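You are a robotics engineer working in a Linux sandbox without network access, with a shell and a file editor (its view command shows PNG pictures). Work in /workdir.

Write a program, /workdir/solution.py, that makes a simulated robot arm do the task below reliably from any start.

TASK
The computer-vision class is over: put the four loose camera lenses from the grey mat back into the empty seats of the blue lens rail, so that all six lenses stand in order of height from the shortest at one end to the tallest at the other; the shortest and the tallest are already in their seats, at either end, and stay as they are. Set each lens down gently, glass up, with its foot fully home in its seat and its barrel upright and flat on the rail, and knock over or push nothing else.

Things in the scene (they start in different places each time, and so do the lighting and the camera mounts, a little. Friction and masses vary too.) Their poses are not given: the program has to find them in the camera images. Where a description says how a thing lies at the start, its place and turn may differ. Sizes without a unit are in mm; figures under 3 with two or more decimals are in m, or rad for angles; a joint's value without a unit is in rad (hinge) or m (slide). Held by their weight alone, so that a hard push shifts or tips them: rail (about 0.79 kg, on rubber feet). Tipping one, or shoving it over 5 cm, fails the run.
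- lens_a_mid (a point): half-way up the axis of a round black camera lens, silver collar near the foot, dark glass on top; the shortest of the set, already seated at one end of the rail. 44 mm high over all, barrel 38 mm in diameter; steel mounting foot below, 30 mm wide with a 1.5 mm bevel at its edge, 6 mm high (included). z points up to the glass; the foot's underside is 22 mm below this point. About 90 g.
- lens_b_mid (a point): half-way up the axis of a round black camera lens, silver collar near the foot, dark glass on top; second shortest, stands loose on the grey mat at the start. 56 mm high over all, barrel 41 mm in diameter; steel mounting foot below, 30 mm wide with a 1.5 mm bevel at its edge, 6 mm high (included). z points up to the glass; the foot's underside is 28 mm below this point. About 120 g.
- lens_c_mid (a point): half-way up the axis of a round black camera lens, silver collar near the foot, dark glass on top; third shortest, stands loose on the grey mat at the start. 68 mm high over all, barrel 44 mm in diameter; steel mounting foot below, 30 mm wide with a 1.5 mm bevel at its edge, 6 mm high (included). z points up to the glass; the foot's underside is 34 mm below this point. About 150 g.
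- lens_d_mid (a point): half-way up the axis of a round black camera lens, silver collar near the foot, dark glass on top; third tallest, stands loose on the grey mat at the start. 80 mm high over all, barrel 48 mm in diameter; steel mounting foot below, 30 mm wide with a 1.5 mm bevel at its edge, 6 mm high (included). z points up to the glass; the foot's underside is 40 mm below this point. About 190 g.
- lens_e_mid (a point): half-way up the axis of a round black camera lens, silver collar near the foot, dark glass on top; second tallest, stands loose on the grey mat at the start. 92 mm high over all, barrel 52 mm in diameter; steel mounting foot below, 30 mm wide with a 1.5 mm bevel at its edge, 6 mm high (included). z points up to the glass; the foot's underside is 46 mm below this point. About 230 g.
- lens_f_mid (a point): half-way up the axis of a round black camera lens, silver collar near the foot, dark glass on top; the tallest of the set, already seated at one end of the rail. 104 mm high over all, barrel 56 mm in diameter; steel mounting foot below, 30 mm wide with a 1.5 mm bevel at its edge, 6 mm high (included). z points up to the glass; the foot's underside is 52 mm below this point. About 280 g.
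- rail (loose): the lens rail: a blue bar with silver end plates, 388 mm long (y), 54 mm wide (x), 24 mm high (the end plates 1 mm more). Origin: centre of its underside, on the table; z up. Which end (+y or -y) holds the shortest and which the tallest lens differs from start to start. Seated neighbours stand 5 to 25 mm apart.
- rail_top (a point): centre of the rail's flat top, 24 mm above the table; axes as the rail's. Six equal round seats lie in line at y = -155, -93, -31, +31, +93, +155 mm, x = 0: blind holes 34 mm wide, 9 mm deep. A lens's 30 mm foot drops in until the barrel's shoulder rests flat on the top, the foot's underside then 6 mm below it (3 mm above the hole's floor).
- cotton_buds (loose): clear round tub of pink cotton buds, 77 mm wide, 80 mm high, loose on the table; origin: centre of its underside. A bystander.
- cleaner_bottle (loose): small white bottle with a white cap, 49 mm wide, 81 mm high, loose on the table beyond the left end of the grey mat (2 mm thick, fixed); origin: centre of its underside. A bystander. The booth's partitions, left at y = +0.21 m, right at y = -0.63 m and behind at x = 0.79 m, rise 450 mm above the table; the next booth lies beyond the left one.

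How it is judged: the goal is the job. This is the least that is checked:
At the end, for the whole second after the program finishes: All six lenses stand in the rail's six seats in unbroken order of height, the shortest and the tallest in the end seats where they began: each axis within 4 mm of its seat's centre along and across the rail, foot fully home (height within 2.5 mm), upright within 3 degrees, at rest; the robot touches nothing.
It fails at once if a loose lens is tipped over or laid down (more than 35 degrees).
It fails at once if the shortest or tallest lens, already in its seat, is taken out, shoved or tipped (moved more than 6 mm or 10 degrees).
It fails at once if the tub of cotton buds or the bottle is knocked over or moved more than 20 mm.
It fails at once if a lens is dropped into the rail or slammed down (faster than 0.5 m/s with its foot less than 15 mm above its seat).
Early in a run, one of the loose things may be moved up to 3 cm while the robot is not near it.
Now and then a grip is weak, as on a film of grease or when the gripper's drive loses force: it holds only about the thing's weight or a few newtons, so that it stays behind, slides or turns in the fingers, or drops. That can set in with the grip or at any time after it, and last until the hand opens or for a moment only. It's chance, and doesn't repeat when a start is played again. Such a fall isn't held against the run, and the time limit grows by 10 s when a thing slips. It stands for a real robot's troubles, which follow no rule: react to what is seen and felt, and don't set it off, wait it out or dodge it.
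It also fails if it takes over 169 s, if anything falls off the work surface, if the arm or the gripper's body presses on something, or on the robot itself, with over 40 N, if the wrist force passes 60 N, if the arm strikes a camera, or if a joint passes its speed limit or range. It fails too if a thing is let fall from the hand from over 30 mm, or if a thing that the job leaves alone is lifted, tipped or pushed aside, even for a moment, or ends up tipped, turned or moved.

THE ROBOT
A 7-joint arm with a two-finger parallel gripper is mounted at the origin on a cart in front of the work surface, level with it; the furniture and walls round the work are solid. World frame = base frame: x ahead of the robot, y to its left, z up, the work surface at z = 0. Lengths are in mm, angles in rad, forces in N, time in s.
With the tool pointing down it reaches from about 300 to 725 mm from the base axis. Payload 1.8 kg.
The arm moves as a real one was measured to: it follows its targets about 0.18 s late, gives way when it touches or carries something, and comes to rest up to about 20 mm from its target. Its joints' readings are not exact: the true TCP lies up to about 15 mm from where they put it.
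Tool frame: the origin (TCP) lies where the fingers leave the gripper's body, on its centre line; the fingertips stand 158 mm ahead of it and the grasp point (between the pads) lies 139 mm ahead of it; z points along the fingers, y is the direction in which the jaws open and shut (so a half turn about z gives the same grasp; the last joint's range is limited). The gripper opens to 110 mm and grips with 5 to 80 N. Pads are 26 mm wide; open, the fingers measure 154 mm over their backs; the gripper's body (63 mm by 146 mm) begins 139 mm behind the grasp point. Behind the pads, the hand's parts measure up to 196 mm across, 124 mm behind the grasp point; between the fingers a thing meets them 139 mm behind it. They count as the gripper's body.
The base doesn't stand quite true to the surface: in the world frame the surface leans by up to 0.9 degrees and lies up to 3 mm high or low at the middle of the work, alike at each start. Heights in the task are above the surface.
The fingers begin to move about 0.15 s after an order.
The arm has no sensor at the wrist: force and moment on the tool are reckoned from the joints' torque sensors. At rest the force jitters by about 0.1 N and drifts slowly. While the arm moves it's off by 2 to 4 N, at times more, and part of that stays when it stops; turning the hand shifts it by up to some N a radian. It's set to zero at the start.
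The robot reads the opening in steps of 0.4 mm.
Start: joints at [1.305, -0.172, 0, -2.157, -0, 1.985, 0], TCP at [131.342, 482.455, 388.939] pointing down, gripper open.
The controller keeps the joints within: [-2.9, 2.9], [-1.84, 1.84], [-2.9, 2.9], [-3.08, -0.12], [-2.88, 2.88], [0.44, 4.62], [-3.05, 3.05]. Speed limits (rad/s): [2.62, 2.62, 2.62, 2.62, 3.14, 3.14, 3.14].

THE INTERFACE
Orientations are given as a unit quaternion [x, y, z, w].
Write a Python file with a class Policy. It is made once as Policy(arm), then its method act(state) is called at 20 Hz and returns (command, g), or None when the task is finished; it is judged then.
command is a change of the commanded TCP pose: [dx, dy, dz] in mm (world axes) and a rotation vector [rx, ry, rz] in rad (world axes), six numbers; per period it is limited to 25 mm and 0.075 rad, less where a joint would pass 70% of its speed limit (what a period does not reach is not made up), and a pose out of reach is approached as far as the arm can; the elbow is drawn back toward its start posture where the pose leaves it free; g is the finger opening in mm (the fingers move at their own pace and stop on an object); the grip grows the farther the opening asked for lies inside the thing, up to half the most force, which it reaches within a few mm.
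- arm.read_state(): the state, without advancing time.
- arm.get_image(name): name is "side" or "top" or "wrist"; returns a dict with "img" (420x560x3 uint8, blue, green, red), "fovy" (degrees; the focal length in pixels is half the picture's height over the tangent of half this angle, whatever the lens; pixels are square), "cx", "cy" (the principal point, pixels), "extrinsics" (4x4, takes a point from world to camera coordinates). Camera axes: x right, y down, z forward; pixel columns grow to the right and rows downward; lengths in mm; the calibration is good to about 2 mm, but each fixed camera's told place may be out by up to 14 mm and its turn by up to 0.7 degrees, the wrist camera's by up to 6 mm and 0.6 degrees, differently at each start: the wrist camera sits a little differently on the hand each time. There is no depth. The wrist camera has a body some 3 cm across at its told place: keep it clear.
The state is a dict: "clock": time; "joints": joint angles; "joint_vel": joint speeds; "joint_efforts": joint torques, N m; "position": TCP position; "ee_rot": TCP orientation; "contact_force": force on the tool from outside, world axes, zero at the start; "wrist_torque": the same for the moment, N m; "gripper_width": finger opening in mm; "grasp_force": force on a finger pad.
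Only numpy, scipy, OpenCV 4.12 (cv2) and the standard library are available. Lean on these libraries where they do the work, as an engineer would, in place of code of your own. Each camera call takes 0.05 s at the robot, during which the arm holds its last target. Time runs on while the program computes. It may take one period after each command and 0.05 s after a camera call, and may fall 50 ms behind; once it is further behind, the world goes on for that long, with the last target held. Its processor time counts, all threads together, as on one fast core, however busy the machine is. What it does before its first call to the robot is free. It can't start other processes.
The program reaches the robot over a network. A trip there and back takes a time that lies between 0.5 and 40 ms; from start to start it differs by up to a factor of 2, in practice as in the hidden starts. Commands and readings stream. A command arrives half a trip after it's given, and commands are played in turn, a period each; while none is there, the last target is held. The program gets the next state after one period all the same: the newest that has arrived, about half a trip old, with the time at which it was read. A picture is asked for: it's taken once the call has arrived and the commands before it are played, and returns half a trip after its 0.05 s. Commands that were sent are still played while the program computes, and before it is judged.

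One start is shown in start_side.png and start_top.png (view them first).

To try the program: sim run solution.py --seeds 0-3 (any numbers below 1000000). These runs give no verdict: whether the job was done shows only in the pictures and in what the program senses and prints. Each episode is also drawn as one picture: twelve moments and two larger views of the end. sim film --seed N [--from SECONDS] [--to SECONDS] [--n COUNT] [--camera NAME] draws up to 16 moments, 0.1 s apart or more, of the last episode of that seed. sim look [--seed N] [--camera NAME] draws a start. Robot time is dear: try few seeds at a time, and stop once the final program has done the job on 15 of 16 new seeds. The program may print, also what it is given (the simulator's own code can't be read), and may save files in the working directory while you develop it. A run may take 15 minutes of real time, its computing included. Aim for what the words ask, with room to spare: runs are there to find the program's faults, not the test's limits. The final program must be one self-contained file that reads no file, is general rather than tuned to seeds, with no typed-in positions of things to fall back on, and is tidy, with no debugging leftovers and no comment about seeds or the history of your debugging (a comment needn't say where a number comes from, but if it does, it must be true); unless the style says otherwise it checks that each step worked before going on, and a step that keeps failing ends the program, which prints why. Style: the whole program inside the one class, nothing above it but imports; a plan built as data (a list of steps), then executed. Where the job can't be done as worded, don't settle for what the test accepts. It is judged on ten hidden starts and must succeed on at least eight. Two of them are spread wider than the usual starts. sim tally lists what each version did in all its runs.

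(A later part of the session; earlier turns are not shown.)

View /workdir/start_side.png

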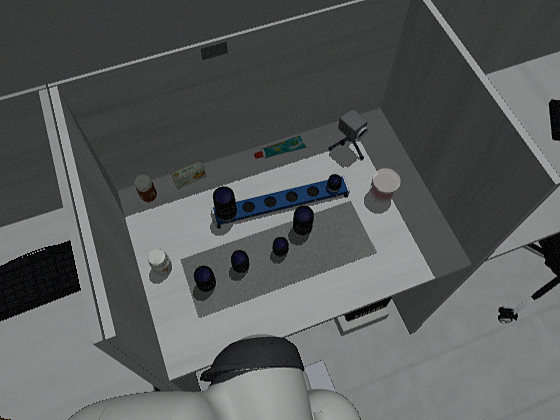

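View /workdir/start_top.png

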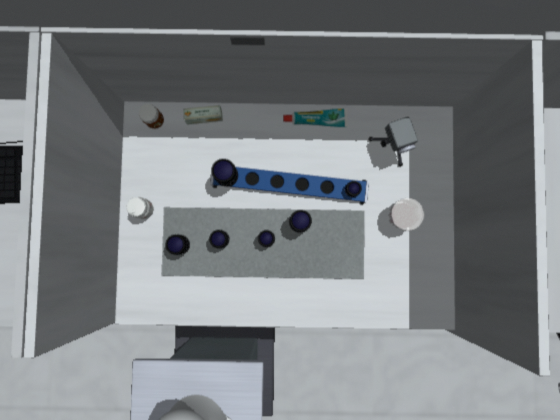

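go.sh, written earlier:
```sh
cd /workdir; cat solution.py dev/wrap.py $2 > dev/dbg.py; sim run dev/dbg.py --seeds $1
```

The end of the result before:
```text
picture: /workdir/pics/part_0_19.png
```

```bash
cd /workdir && cat -n solution.py | sed -n 1,480p
```

```bash
cd /workdir && cat -n solution.py | sed -n 481,1000p
```

```bash
cd /workdir && cat dev/slip.py dev/wrap.py dev/go.sh dev/tr.py dev/ed1.py | head -220; sim tally
```

```text
     1	import collections
     2	import itertools
     3	
     4	import cv2
     5	import numpy as np
     6	from scipy import ndimage
     7	from scipy.optimize import least_squares
     8	from scipy.spatial.transform import Rotation
     9	
    10	
    11	class Policy:
    12	    """Puts the four loose lenses into the rail in order of height.
    13	
    14	    Everything is located by fitting its outline to pictures from the wrist camera. Poses are
    15	    4x4 matrices in mm with z up: the hand's has its origin at the grasp point and the jaws along
    16	    y, a lens's lies under its foot, the rail's at the centre of its top with x away from the robot.
    17	    Steps are generators that yield one command a period and raise RuntimeError when they fail.
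    18	    """
    19	
    20	    # The things
    21	    RADIUS = dict(a=19.0, b=20.5, c=22.0, d=24.0, e=26.0, f=28.0)
    22	    HEIGHT = dict(a=44.0, b=56.0, c=68.0, d=80.0, e=92.0, f=104.0)
    23	    LOOSE = "bcde"
    24	    FOOT_HEIGHT = 6.0
    25	    COLLAR_TOP = 14.0
    26	    END_TAPER = 0.5  # the barrel's radius is this much less at its ends
    27	    GLASS_RIM, GLASS_RECESS = 6.28, 2.3
    28	    SEAT_Y = (-155.0, -93.0, -31.0, 31.0, 93.0, 155.0)
    29	    SEAT_RADIUS, SEAT_DEPTH = 17.0, 9.0
    30	    BAR_HALF_WIDTH, BAR_CHAMFER, RAIL_HEIGHT = 25.0, 2.0, 24.0
    31	    MAT_HEIGHT = 2.0
    32	
    33	    # The robot. LINKS: offset, length and twist (in quarter turns) before each joint.
    34	    PERIOD = 0.05
    35	    LINKS = ((0, 333, 0), (0, 0, -1), (0, 316, 1), (82.5, 0, 1), (-82.5, 384, -1), (0, 0, 1), (88, 0, 1))
    36	    TOOL_TO_HAND = np.array([[1.0, 0, 0, 0], [0, -1, 0, 0], [0, 0, -1, 139], [0, 0, 0, 1]])
    37	    TIP = -19.0
    38	    FULL_OPENING = 110.0
    39	    PAD_GIVE = 3.0  # a firm grip reads this much under the barrel's diameter
    40	    # The arm gives way like springs at the joints and at the flange (N, m, rad), against joint friction.
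    41	    JOINT_SPRINGS = np.diag([25, 32, 25, 17, 44, 23, 18.0])
    42	    FLANGE_SPRINGS = np.diag([326, 326, 326, 17, 17, 17.0])
    43	    FLANGE = 222.5
    44	    FRICTION = np.array([0.17, 0.93, 0.17, 0.75, 0.98, 0.75, 0.62])
    45	
    46	    # The motion
    47	    OVER_PARTITION = 505.0
    48	    OVERVIEW = (445.0, -150.0, 480.0)  # the wrist camera sees the whole booth from here
    49	    RAIL_VIEWS = ((-45, 55, 290), (-14, 85, 140), (-14, -30, 140), (-55, 25, 140))  # from the rail's centre
    50	    CRUISE = 165.0
    51	    GRIP_HEIGHT = 50.0  # above the middle of every lens, and with the fingertips clear of the rail
    52	    SKIM = 11.0  # of a carried foot over the rail's top
    53	    STAND_OFFS = ((-72, 25), (-72, 42), (-60, 25), (-72, 0), (-60, 0))  # from a seat, to see it past the held lens
    54	    GATE = -50.0  # from here a lens goes straight in between its neighbours
    55	    LEFT_LIMIT = 70.0  # farther left, the forearm comes near the partition
    56	    JAW_MARGIN = 22.0
    57	    NUDGES = ((0, 0), (0, 2.5), (0, -2.5), (2.5, 0), (-2.5, 0))  # of the aim at a seat that was missed
    58	    ATTEMPTS = 5
    59	
    60	    def __init__(self, arm):
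    61	        self.arm = arm
    62	        self.state = None
    63	        self.program = self._run()
    64	        self.opening = self.FULL_OPENING
    65	        self.told_mount = self.mount = None
    66	        self.joint_errors = np.zeros(7)
    67	        self.rail = self.rail_level = None
    68	        self.seat_y = {}
    69	        self.loose = {}
    70	        self.seated = set("af")
    71	        self.held = self.in_hand = None
    72	        self.failures, self.misses = collections.Counter(), collections.Counter()
    73	        self.goal = self.expected = self.sent = self.recent = self.clock = None
    74	        self.trim, self.drag = np.zeros(7), np.zeros(7)
    75	
    76	    def act(self, state):
    77	        self.state = state
    78	        command = next(self.program, None)
    79	        return None if command is None else (command, self.opening)
    80	
    81	    # ------------------------------------------------------------------ the plan
    82	
    83	    def _run(self):
    84	        self._hold_here()
    85	        self.sent = self._tool()
    86	        preparation = (self._calibrate_camera, self._enter_booth, self._calibrate_arm, self._survey)
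    87	        if (yield from self._execute([(step, None) for step in preparation])):
    88	            transfer = (self._approach, self._reach, self._grip, self._carry, self._insert, self._release)
    89	            plan = [(step, name) for name in self._order() for step in transfer]
    90	            if (yield from self._execute(plan)):
    91	                print("Done: all six lenses stand in their seats.")
    92	
    93	    def _execute(self, plan):
    94	        """Runs (step, lens) pairs; after a failure, recovers and goes back as far as needed."""
    95	        index = 0
    96	        while index < len(plan):
    97	            step, name = plan[index]
    98	            try:
    99	                yield from step(name) if name else step()
   100	                index += 1
   101	            except RuntimeError as reason:
   102	                label = f"{step.__name__[1:]} {name or ''}".strip()
   103	                print(f"{self.state['clock']:.1f} s: {label} failed: {reason}")
   104	                self.failures[step, name] += 1
   105	                give_up = self.failures[step, name] >= self.ATTEMPTS
   106	                if name:
   107	                    resume = yield from self._recover(step, name, give_up)
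   108	                    index = plan.index((resume, name))
   109	                if give_up:
   110	                    print(f"Stopped: {label} keeps failing: {reason}")
   111	                    return False
   112	        return True
   113	
   114	    def _order(self):
   115	        """The tallest first, as their seats are the tightest, unless other lenses are in the way."""
   116	        loose, seated, order = dict(self.loose), set(self.seated), []
   117	        while loose:
   118	            costs = {}
   119	            for name, pose in loose.items():
   120	                obstacles = self._obstacles(name, loose, seated)
   121	                yaw, room = self._grasp_yaw(name, obstacles)
   122	                hindrance = self._route(name, pose[:3, 3], yaw, obstacles)[1]
   123	                costs[name] = hindrance + 30 * max(0, 10 - room) - 8 * self.HEIGHT[name]
   124	            order.append(min(costs, key=costs.get))
   125	            seated.add(order[-1])
   126	            del loose[order[-1]]
   127	        return order
   128	
   129	    # ------------------------------------------------------------------ the steps
   130	
   131	    def _calibrate_camera(self):
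   132	        """Finds how the wrist camera really sits on the hand from the outline of the fingers."""
   133	        yield from self._wait(0.1)
   134	        picture = self.arm.get_image("wrist")
   135	        self.told_mount = self.mount = np.linalg.inv(self._hand()) @ np.linalg.inv(picture["extrinsics"])
   136	        view = self._view(picture)
   137	        pieces = []
   138	        for side in (1, -1):
   139	            y = side * self.FULL_OPENING / 2
   140	            for a, b, count in (((13, y + 11 * side, 4), (13, y + side, -17), 10),
   141	                                ((11, y, self.TIP), (-11, y, self.TIP), 12),
   142	                                ((-13, y, -15), (-13, y, 90), 30)):
   143	                pieces.append(self._line(*((a, b) if side < 0 else (b, a)), count))
   144	        outline = [("finger", *map(np.vstack, zip(*pieces)), 0.0, 0.3)]
   145	        fit = self._fit(view, lambda pose: outline, view["hand"], (5, 5, 5, .5, .5, .5), (22, 10, 4, 3),
   146	                        self._visible(view, [], False))
   147	        if fit["quality"] < 0.6:
   148	            raise RuntimeError("the fingers can't be made out in the wrist picture")
   149	        self.mount = np.linalg.inv(fit["pose"]) @ view["camera"]
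   150	
   151	    def _enter_booth(self):
   152	        """Goes over the left partition."""
   153	        x, y = self.goal[:2, 3]
   154	        yield from self._move(self._upright((x, y, self.OVER_PARTITION), self._yaw(self.goal)), 300)
   155	        yield from self._wait(0.2)
   156	        if self._hand()[2, 3] < self.OVER_PARTITION - 25:
   157	            raise RuntimeError("the hand is not high enough to clear the partition")
   158	        yield from self._move(self._upright((*self.OVERVIEW[:2], self.OVER_PARTITION), 0), 400)
   159	
   160	    def _calibrate_arm(self):
   161	        """Finds the errors of the joints' readings with which the rail shows at one place from everywhere."""
   162	        views = [(yield from self._overview())]
   163	        rails, noise = [self.rail], [(4, 4, 6)] + [(0.4, 0.4, 2.5)] * len(self.RAIL_VIEWS)
   164	        goals = np.array([self._level(self.rail) @ self._upright(point, -np.pi / 2) for point in self.RAIL_VIEWS])
   165	        goals[:, 1, 3] -= max(0, goals[:, 1, 3].max() - self.LEFT_LIMIT)
   166	        for goal in goals:
   167	            yield from self._move(goal, 300)
   168	            yield from self._settle(4.0)
   169	            views.append(self._look())
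   170	            self._measure_rail(views[-1], (8, 8, 10, 1, .2, 1.5), 24)
   171	            rails.append(self.rail)
   172	        for _ in range(2):
   173	            # The unknowns are the rail's centre and the seven errors, each likely within 0.012 rad.
   174	            rows, values = [np.c_[np.zeros((7, 3)), np.eye(7)] / 0.012], [np.zeros(7)]
   175	            for view, rail, sigma in zip(views, rails, np.array(noise)):
   176	                lever = self._shifted(view["jacobian"], rail[:3, 3] - view["hand"][:3, 3])[:3]
   177	                rows.append(np.c_[np.eye(3), -lever] / sigma[:, None])
   178	                values.append((rail[:3, 3] - lever @ self.joint_errors) / sigma)
   179	            solution, misfit = np.linalg.lstsq(np.vstack(rows), np.concatenate(values))[:2]
   180	            self.joint_errors = solution[3:]
   181	            self.rail = self._upright(solution[:3], self._yaw(rails[-1]))
   182	            rails = [self._fit_rail(self._place_camera(view), self.rail, (5, 5, 5, .7, .2, 1), (6, 3, 2))["pose"]
   183	                     for view in views]
   184	        self.rail[2, 3] = self.rail_level = np.mean([rail[2, 3] for rail in rails[2:]])
   185	        if misfit[0] > 40:
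   186	            self.joint_errors, self.rail_level = np.zeros(7), None
   187	        self._hold_here()
   188	        if self.rail_level is None:
   189	            raise RuntimeError("the views of the rail don't agree")
   190	
   191	    def _overview(self):
   192	        """Finds the rail in a picture from high above, taken from a little elsewhere after each failure."""
   193	        shift = (0, 1, -1)[sum(self.failures.values()) % 3] * np.array([15, 40, 0])
   194	        self.opening, self.loose = self.FULL_OPENING, {}
   195	        yield from self._move(self._upright(self.OVERVIEW + shift, 0), 350)
   196	        yield from self._settle(4.0)
   197	        view = self._look()
   198	        self._find_rail(view)
   199	        return view
   200	
   201	    def _survey(self):
   202	        """Finds the loose lenses and tells them apart by size."""
   203	        known = self.rail
   204	        view = yield from self._overview()
   205	        spots = self._glass_spots(view, 80)[:6]
   206	        for name in self.seated:
   207	            top = self._project(view, self._seat(name), [[0, 0, self.HEIGHT[name]]])
   208	            spots = spots[np.linalg.norm(spots - top, axis=1) > 15]
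   209	        names = [name for name in self.LOOSE if name not in self.seated]
   210	        if len(spots) != len(names):
   211	            raise RuntimeError(f"{len(spots)} loose lenses seen, not {len(names)}")
   212	        spots = sorted(spots, key=lambda spot: self._apparent_size(view, spot))
   213	        fits = {name: self._fit_standing(view, name, spot, self._mat_level()) for name, spot in zip(names, spots)}
   214	        if any(fit["quality"] < 0.3 for fit in fits.values()):
   215	            raise RuntimeError("a loose lens doesn't show the outline of a standing one")
   216	        # Unless the rail has been moved, the close views of it are truer and show this one's error.
   217	        error = self._twist(self.rail, known)
   218	        unmoved = np.linalg.norm(error[:2]) < 9 and abs(error[5]) < 0.02
   219	        self.rail = known if unmoved else self._square((*self.rail[:2, 3], known[2, 3]), self._yaw(self.rail))
   220	        shift = self._upright((*error[:2] * unmoved, 0), 0)
   221	        self.loose = {name: shift @ fit["pose"] for name, fit in fits.items()}
   222	
   223	    def _approach(self, name):
   224	        """Hovers over the lens and looks again at it, at its neighbours and at the rail."""
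   225	        if name not in self.loose:
   226	            yield from self._survey()
   227	        for _ in range(3):
   228	            yaw = self._grasp_yaw(name, self._obstacles(name))[0]
   229	            self.opening = self.FULL_OPENING
   230	            yield from self._move(self._upright((*self.loose[name][:2, 3], self._mat_level() + self.CRUISE), yaw), 300)
   231	            yield from self._settle(3.0)
   232	            view = self._look()
   233	            rail = self._fit_rail(view, self.rail, (6, 6, 4, .5, .3, 1), (12, 5, 2))
   234	            if rail["counts"][0] > 25 and rail["agreeing"][0] < 0.3 * rail["counts"][0]:
   235	                self.loose = {}
   236	                raise RuntimeError("the rail is no longer where it was")
   237	            self._update_neighbours(view, name)
   238	            try:
   239	                self.loose[name] = self._search_lens(view, name, self.loose[name])
   240	            except RuntimeError:
   241	                self.loose = {}
   242	                raise
   243	            if np.linalg.norm(self.loose[name][:2, 3] - self.goal[:2, 3]) < 18:
   244	                return
   245	        raise RuntimeError("the lens's place doesn't stay the same")
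   246	
   247	    def _reach(self, name):
   248	        """Lowers the open fingers round the barrel."""
   249	        yaw = self._grasp_yaw(name, self._obstacles(name))[0]
   250	        point = self._grip_point(name)
   251	        self.opening = 2 * self.RADIUS[name] + self.JAW_MARGIN + 0.7 * self._tilt(self.loose[name])
   252	        yield from self._move(self._square((*point[:2], self.goal[2, 3]), yaw), 150)
   253	        yield from self._move(self._square(point, yaw), 140, guard=12)
   254	
   255	    def _grip(self, name):
   256	        """Centres the fingers on the barrel, closes them and checks what they hold."""
   257	        yield from self._settle(2.0)
   258	        self.loose[name] = lens = self._search_lens(self._look(), name, self.loose[name])
   259	        if self._tilt(lens) < 2.5:
   260	            # A standing lens, the taller the better, shows the table's lean more truly than the narrow rail.
   261	            lean = np.cross(self.rail[:3, 2], lens[:3, 2]) * (self.HEIGHT[name] / self.HEIGHT["f"]) ** 3
   262	            self.rail = self._moved(self.rail, np.r_[0, 0, 0, lean])
   263	        yield from self._move(self._square(self._grip_point(name), self._yaw(self.goal)), 40, guard=12)
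   264	        yield from self._settle(1.0)
   265	        self.opening = 2 * self.RADIUS[name] - 12
   266	        yield from self._wait(0.7)
   267	        diameter = self.state["gripper_width"] + self.PAD_GIVE
   268	        felt = min(self.loose, key=lambda other: abs(2 * self.RADIUS[other] - diameter))
   269	        if felt != name and abs(2 * self.RADIUS[felt] - diameter) < 1 and self.state["grasp_force"] > 35:
   270	            self.loose[name], self.loose[felt] = self.loose[felt], self.loose[name]
   271	            raise RuntimeError(f"it is as wide as lens {felt}")
   272	        view = self._look()
   273	        self.in_hand = np.linalg.inv(view["hand"]) @ self._search_lens(view, name, self.loose[name])
   274	        self.held = name
   275	        self._check_grip(view)
   276	
   277	    def _carry(self, name):
   278	        """Takes the lens, as low as the things around allow, to a point beside its seat."""
   279	        for goal, speed in zip(self._waypoints(name), (70, 120, 120)):
   280	            yield from self._move(goal, speed, guard=12)
   281	        yield from self._settle(1.5)
   282	
   283	    def _insert(self, name):
   284	        """Measures lens and seat in one picture, moves over the seat and lowers until it touches."""
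   285	        view = self._look()
   286	        self.in_hand = self._check_grip(view)
   287	        self._measure_rail(view, (5, 5, 1.5, .15, .1, .4), 22)
   288	        skim = self.FOOT_HEIGHT + self.SKIM
   289	        height = self._off_seat(name, self.goal @ self.in_hand)[2, 3]
   290	        height = height if height > skim + 15 else skim
   291	        yield from self._move(self._over_seat(name, height, self.GATE), 70, guard=8)
   292	        yield from self._move(self._over_seat(name, height), 70, guard=8)
   293	        if height > skim:
   294	            yield from self._move(self._over_seat(name, skim), 70, guard=8)
   295	        yield from self._settle(0.7)
   296	        self._check_grip(self._look())
   297	        yield from self._lower(self._over_seat(name, -6))
   298	        self._check_grip(self._look())
   299	        proud = self._off_seat(name, self._hand() @ self.in_hand)[2, 3]
   300	        if proud > 2.8:
   301	            yield from self._move(self._over_seat(name, height), 50)
   302	            yield from self._move(self._over_seat(name, height, self.GATE), 70, guard=8)
   303	            self.misses[name] += 1
   304	            raise RuntimeError(f"the foot stopped {proud:.1f} mm short of home")
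   305	
   306	    def _release(self, name):
   307	        """Lets go, sees that the lens stands in its seat and lifts the hand clear."""
   308	        yield from self._let_go(name, self.JAW_MARGIN)
   309	        self.loose[name] = self._search_lens(self._look(), name, self.loose[name])
   310	        if not self._is_home(name):
   311	            raise RuntimeError("the lens doesn't stand home in its seat")
   312	        self.seated.add(name)
   313	        del self.loose[name]
   314	        yield from self._rise()
   315	
   316	    def _recover(self, step, name, give_up):
   317	        """Brings hand and lens into a known state after a failed step; returns the step to go on with."""
   318	        self._hold_here()
   319	        if self.held:
   320	            try:
   321	                self._check_grip(self._look())
   322	                firm = True
   323	            except RuntimeError:
   324	                firm = False
   325	            start_afresh = give_up or self.failures[step, name] == 3
   326	            if firm and not start_afresh:
   327	                return self._carry
   328	            try:
   329	                yield from self._set_down(name)
   330	                if self._is_home(name):
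   331	                    return self._release
   332	                if not start_afresh:
   333	                    return self._grip
   334	            except RuntimeError as reason:
   335	                print(f"{self.state['clock']:.1f} s: setting down {name} failed: {reason}")
   336	                self._hold_here()
   337	            yield from self._let_go(name, self.JAW_MARGIN)
   338	            if firm:
   339	                self.loose = {}
   340	        elif self.opening < 2 * self.RADIUS[name] + self.JAW_MARGIN:
   341	            yield from self._let_go(name, self.JAW_MARGIN)
   342	        yield from self._rise()
   343	        return self._approach
   344	
   345	    def _set_down(self, name):
   346	        """Stands the held lens upright on whatever lies below and opens the fingers just enough to free it."""
   347	        foot, yaw = self._find_in_hand(), self._yaw(self.goal)
   348	        below = np.r_[foot[:2], self._mat_level(), yaw]
   349	        if self._clearance(name, 2 * self.RADIUS[name], below, self._obstacles(name)).min() < -3:
   350	            yield from self._move(self._waypoints(name)[-1], 130)
   351	            foot, yaw = self._find_in_hand(), self._yaw(self.goal)
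   352	        x, y, z, _ = np.linalg.solve(self.rail, (*foot, 1))
   353	
   354	        def at_height(height):
   355	            return self._holding(self._square((self.rail @ (x, y, height, 1))[:3], yaw))
   356	
   357	        if self._tilt(self.in_hand) > 4 or z > self.SKIM + 5:
   358	            yield from self._move(at_height(min(z + 3, self.SKIM)), 70)
   359	        floor = -self.FOOT_HEIGHT if abs(x) < self.BAR_HALF_WIDTH else -self.RAIL_HEIGHT
   360	        yield from self._lower(at_height(min(floor, z) - 5))
   361	        self._find_in_hand()
   362	        yield from self._let_go(name, 9)
   363	        self.loose[name] = self._search_lens(self._look(), name, self.loose[name])
   364	
   365	    # ------------------------------------------------------------------ the grip
   366	
   367	    def _grip_point(self, name):
   368	        return (self.loose[name] @ (0, 0, self.GRIP_HEIGHT, 1))[:3]
   369	
   370	    def _let_go(self, name, margin):
   371	        if self.held:
   372	            self.loose[name], self.held = self._hand() @ self.in_hand, None
   373	        self.opening = 2 * self.RADIUS[name] + margin
   374	        yield from self._wait(0.45)
   375	
   376	    def _find_in_hand(self):
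   377	        """Finds a held lens again that may have slid or turned a long way; returns where its foot is."""
   378	        view = self._look()
   379	        if self.state["gripper_width"] < 2 * self.RADIUS[self.held] - 9:
   380	            raise RuntimeError("the fingers are empty")
   381	        lens = self._search_lens(view, self.held, view["hand"] @ self.in_hand)
   382	        self.in_hand = np.linalg.inv(view["hand"]) @ lens
   383	        return lens[:3, 3]
   384	
   385	    def _feel_grip(self):
   386	        if self.state["grasp_force"] < 28:
   387	            raise RuntimeError(f"the grip has weakened to {self.state['grasp_force']:.0f} N")
   388	
   389	    def _check_grip(self, view):
   390	        """Fails unless the lens is held firmly, straight and where it was; returns its pose in the hand."""
   391	        self._feel_grip()
   392	        before = view["hand"] @ self.in_hand
   393	        fit = self._fit_lens(view, self.held, before, (3, 1, 4, .5, 1), (8, 2))
   394	        top = [[0, 0, self.HEIGHT[self.held]]]
   395	        shift = np.linalg.norm(self._project(view, fit["pose"], top) - self._project(view, before, top))
   396	        if fit["quality"] < 0.45 or shift > 2.5:
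   397	            raise RuntimeError("the lens slipped in the fingers")
   398	        if self._tilt(self.in_hand) > 6:
   399	            raise RuntimeError("the lens is askew in the fingers")
   400	        return np.linalg.inv(view["hand"]) @ fit["pose"]
   401	
   402	    def _holding(self, lens):
   403	        """The hand pose that puts the held lens at this pose, whose yaw stands for the hand's."""
   404	        spin = self._upright((0, 0, 0), self._yaw(self.in_hand))
   405	        return lens @ spin @ np.linalg.inv(self.in_hand)
   406	
   407	    # ------------------------------------------------------------------ places and routes
   408	
   409	    def _seat(self, name):
   410	        """The pose of a lens that is home."""
   411	        return self.rail @ self._upright((0, self.seat_y[name], -self.FOOT_HEIGHT), 0)
   412	
   413	    def _off_seat(self, name, pose):
   414	        return np.linalg.inv(self._seat(name)) @ pose
   415	
   416	    def _is_home(self, name):
   417	        error = self._off_seat(name, self.loose[name])
   418	        return np.hypot(*error[:2, 3]) < 5 and error[2, 3] < 3.3 and self._tilt(error) < 5
   419	
   420	    def _over_seat(self, name, height, across=0.0):
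   421	        """The hand pose with the jaws across the rail and the lens this far from home."""
   422	        x, y = self.NUDGES[self.misses[name] % len(self.NUDGES)]
   423	        return self._holding(self._seat(name) @ self._upright((x + across, y, height), -np.pi / 2))
   424	
   425	    def _waypoints(self, name):
   426	        """The hand poses that take the held lens from where it is to beside its seat."""
   427	        foot = (self._hand() @ self.in_hand)[:3, 3]
   428	        route = self._route(name, foot, self._yaw(self.goal), self._obstacles(name))[0]
   429	        return [self._holding(self._square(point, yaw)) for *point, yaw in route]
   430	
   431	    def _mat_level(self):
   432	        return self.rail[2, 3] - self.RAIL_HEIGHT + self.MAT_HEIGHT
   433	
   434	    def _obstacles(self, name, loose=None, seated=None):
   435	        """Rows of x, y, radius and top of the other lenses; the loose ones' places are less sure."""
   436	        loose, seated = loose or self.loose, seated or self.seated
   437	        things = [(other, pose, 5) for other, pose in loose.items() if other != name]
   438	        things += [(other, self._seat(other), 0) for other in sorted(seated)]
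   439	        return np.array([(*pose[:2, 3], self.RADIUS[other] + margin, pose[2, 3] + self.HEIGHT[other])
   440	                         for other, pose, margin in things])
   441	
   442	    def _clearance(self, name, opening, points, obstacles):
   443	        """The gap from each obstacle to the hand with its lens at points (foot's x, y, z; yaw)."""
   444	        tips = self.GRIP_HEIGHT + self.TIP
   445	        # Rounded boxes, open at the top: half length, half width, rounding, underside over the foot.
   446	        boxes = ((0, 0, self.RADIUS[name], 0), (13, opening / 2 + 22, 0, tips),
   447	                 (14, opening / 2 + 38, 0, tips + 60), (32, 98, 0, tips + 135))
   448	        x, y, z, yaw = np.moveaxis(points, -1, 0)[..., None]
   449	        dx, dy = obstacles[:, 0] - x, obstacles[:, 1] - y
   450	        cos, sin = np.cos(yaw), np.sin(yaw)
   451	        along, across = abs(cos * dx + sin * dy), abs(cos * dy - sin * dx)
   452	        gaps = [np.maximum(np.hypot(np.maximum(along - length, 0), np.maximum(across - width, 0))
   453	                           - rounding - obstacles[:, 2], z + underside - obstacles[:, 3])
   454	                for length, width, rounding, underside in boxes]
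   455	        return np.min(gaps, axis=0)
   456	
   457	    def _grasp_yaw(self, name, obstacles):
   458	        """The turn of the hand nearest to that at the rail with room for the fingers, and the room."""
   459	        foot = self.loose[name][:3, 3]
   460	        opening = 2 * self.RADIUS[name] + self.JAW_MARGIN
   461	        turns = np.radians(np.arange(-70, 91, 5))
   462	        yaws = turns - np.pi / 2
   463	        points = np.c_[np.tile(foot, (len(yaws), 1)), yaws]
   464	        room = self._clearance(name, opening, points, obstacles).min(axis=1)
   465	        # The bottle, the tub or the partition may stand just beyond the outermost lenses.
   466	        ys = [pose[1, 3] for pose in self.loose.values()]
   467	        reach = (opening / 2 + 22) * abs(np.sin(turns)) + 13 * np.cos(turns)
   468	        room = np.minimum(room, 65 + min(max(ys) - foot[1], foot[1] - min(ys)) - reach)
   469	        best = np.argmax(np.minimum(room, 15) - 2 * abs(turns))
   470	        return yaws[best], room[best]
   471	
   472	    def _route(self, name, foot, yaw, obstacles):
   473	        """Waypoints (foot's x, y, z; yaw) up, round the obstacles and to beside the seat; their hindrance."""
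   474	        seat = self._seat(name)
   475	        seat_yaw = self._yaw(seat) - np.pi / 2
   476	        ys = [foot[1], seat[1, 3], *(pose[1, 3] for pose in self.loose.values())]
   477	        vias = np.array([(x, y) for x in np.arange(340, seat[0, 3] - 40, 25)
   478	                         for y in np.arange(min(ys), max(ys), 25)]).reshape(-1, 2)
   479	        vias = vias[(vias - seat[:2, 3]) @ seat[:2, 0] < self.GATE - 10]
   480	        gate = (seat @ (self.GATE, 0, 0, 1))[:2]
```

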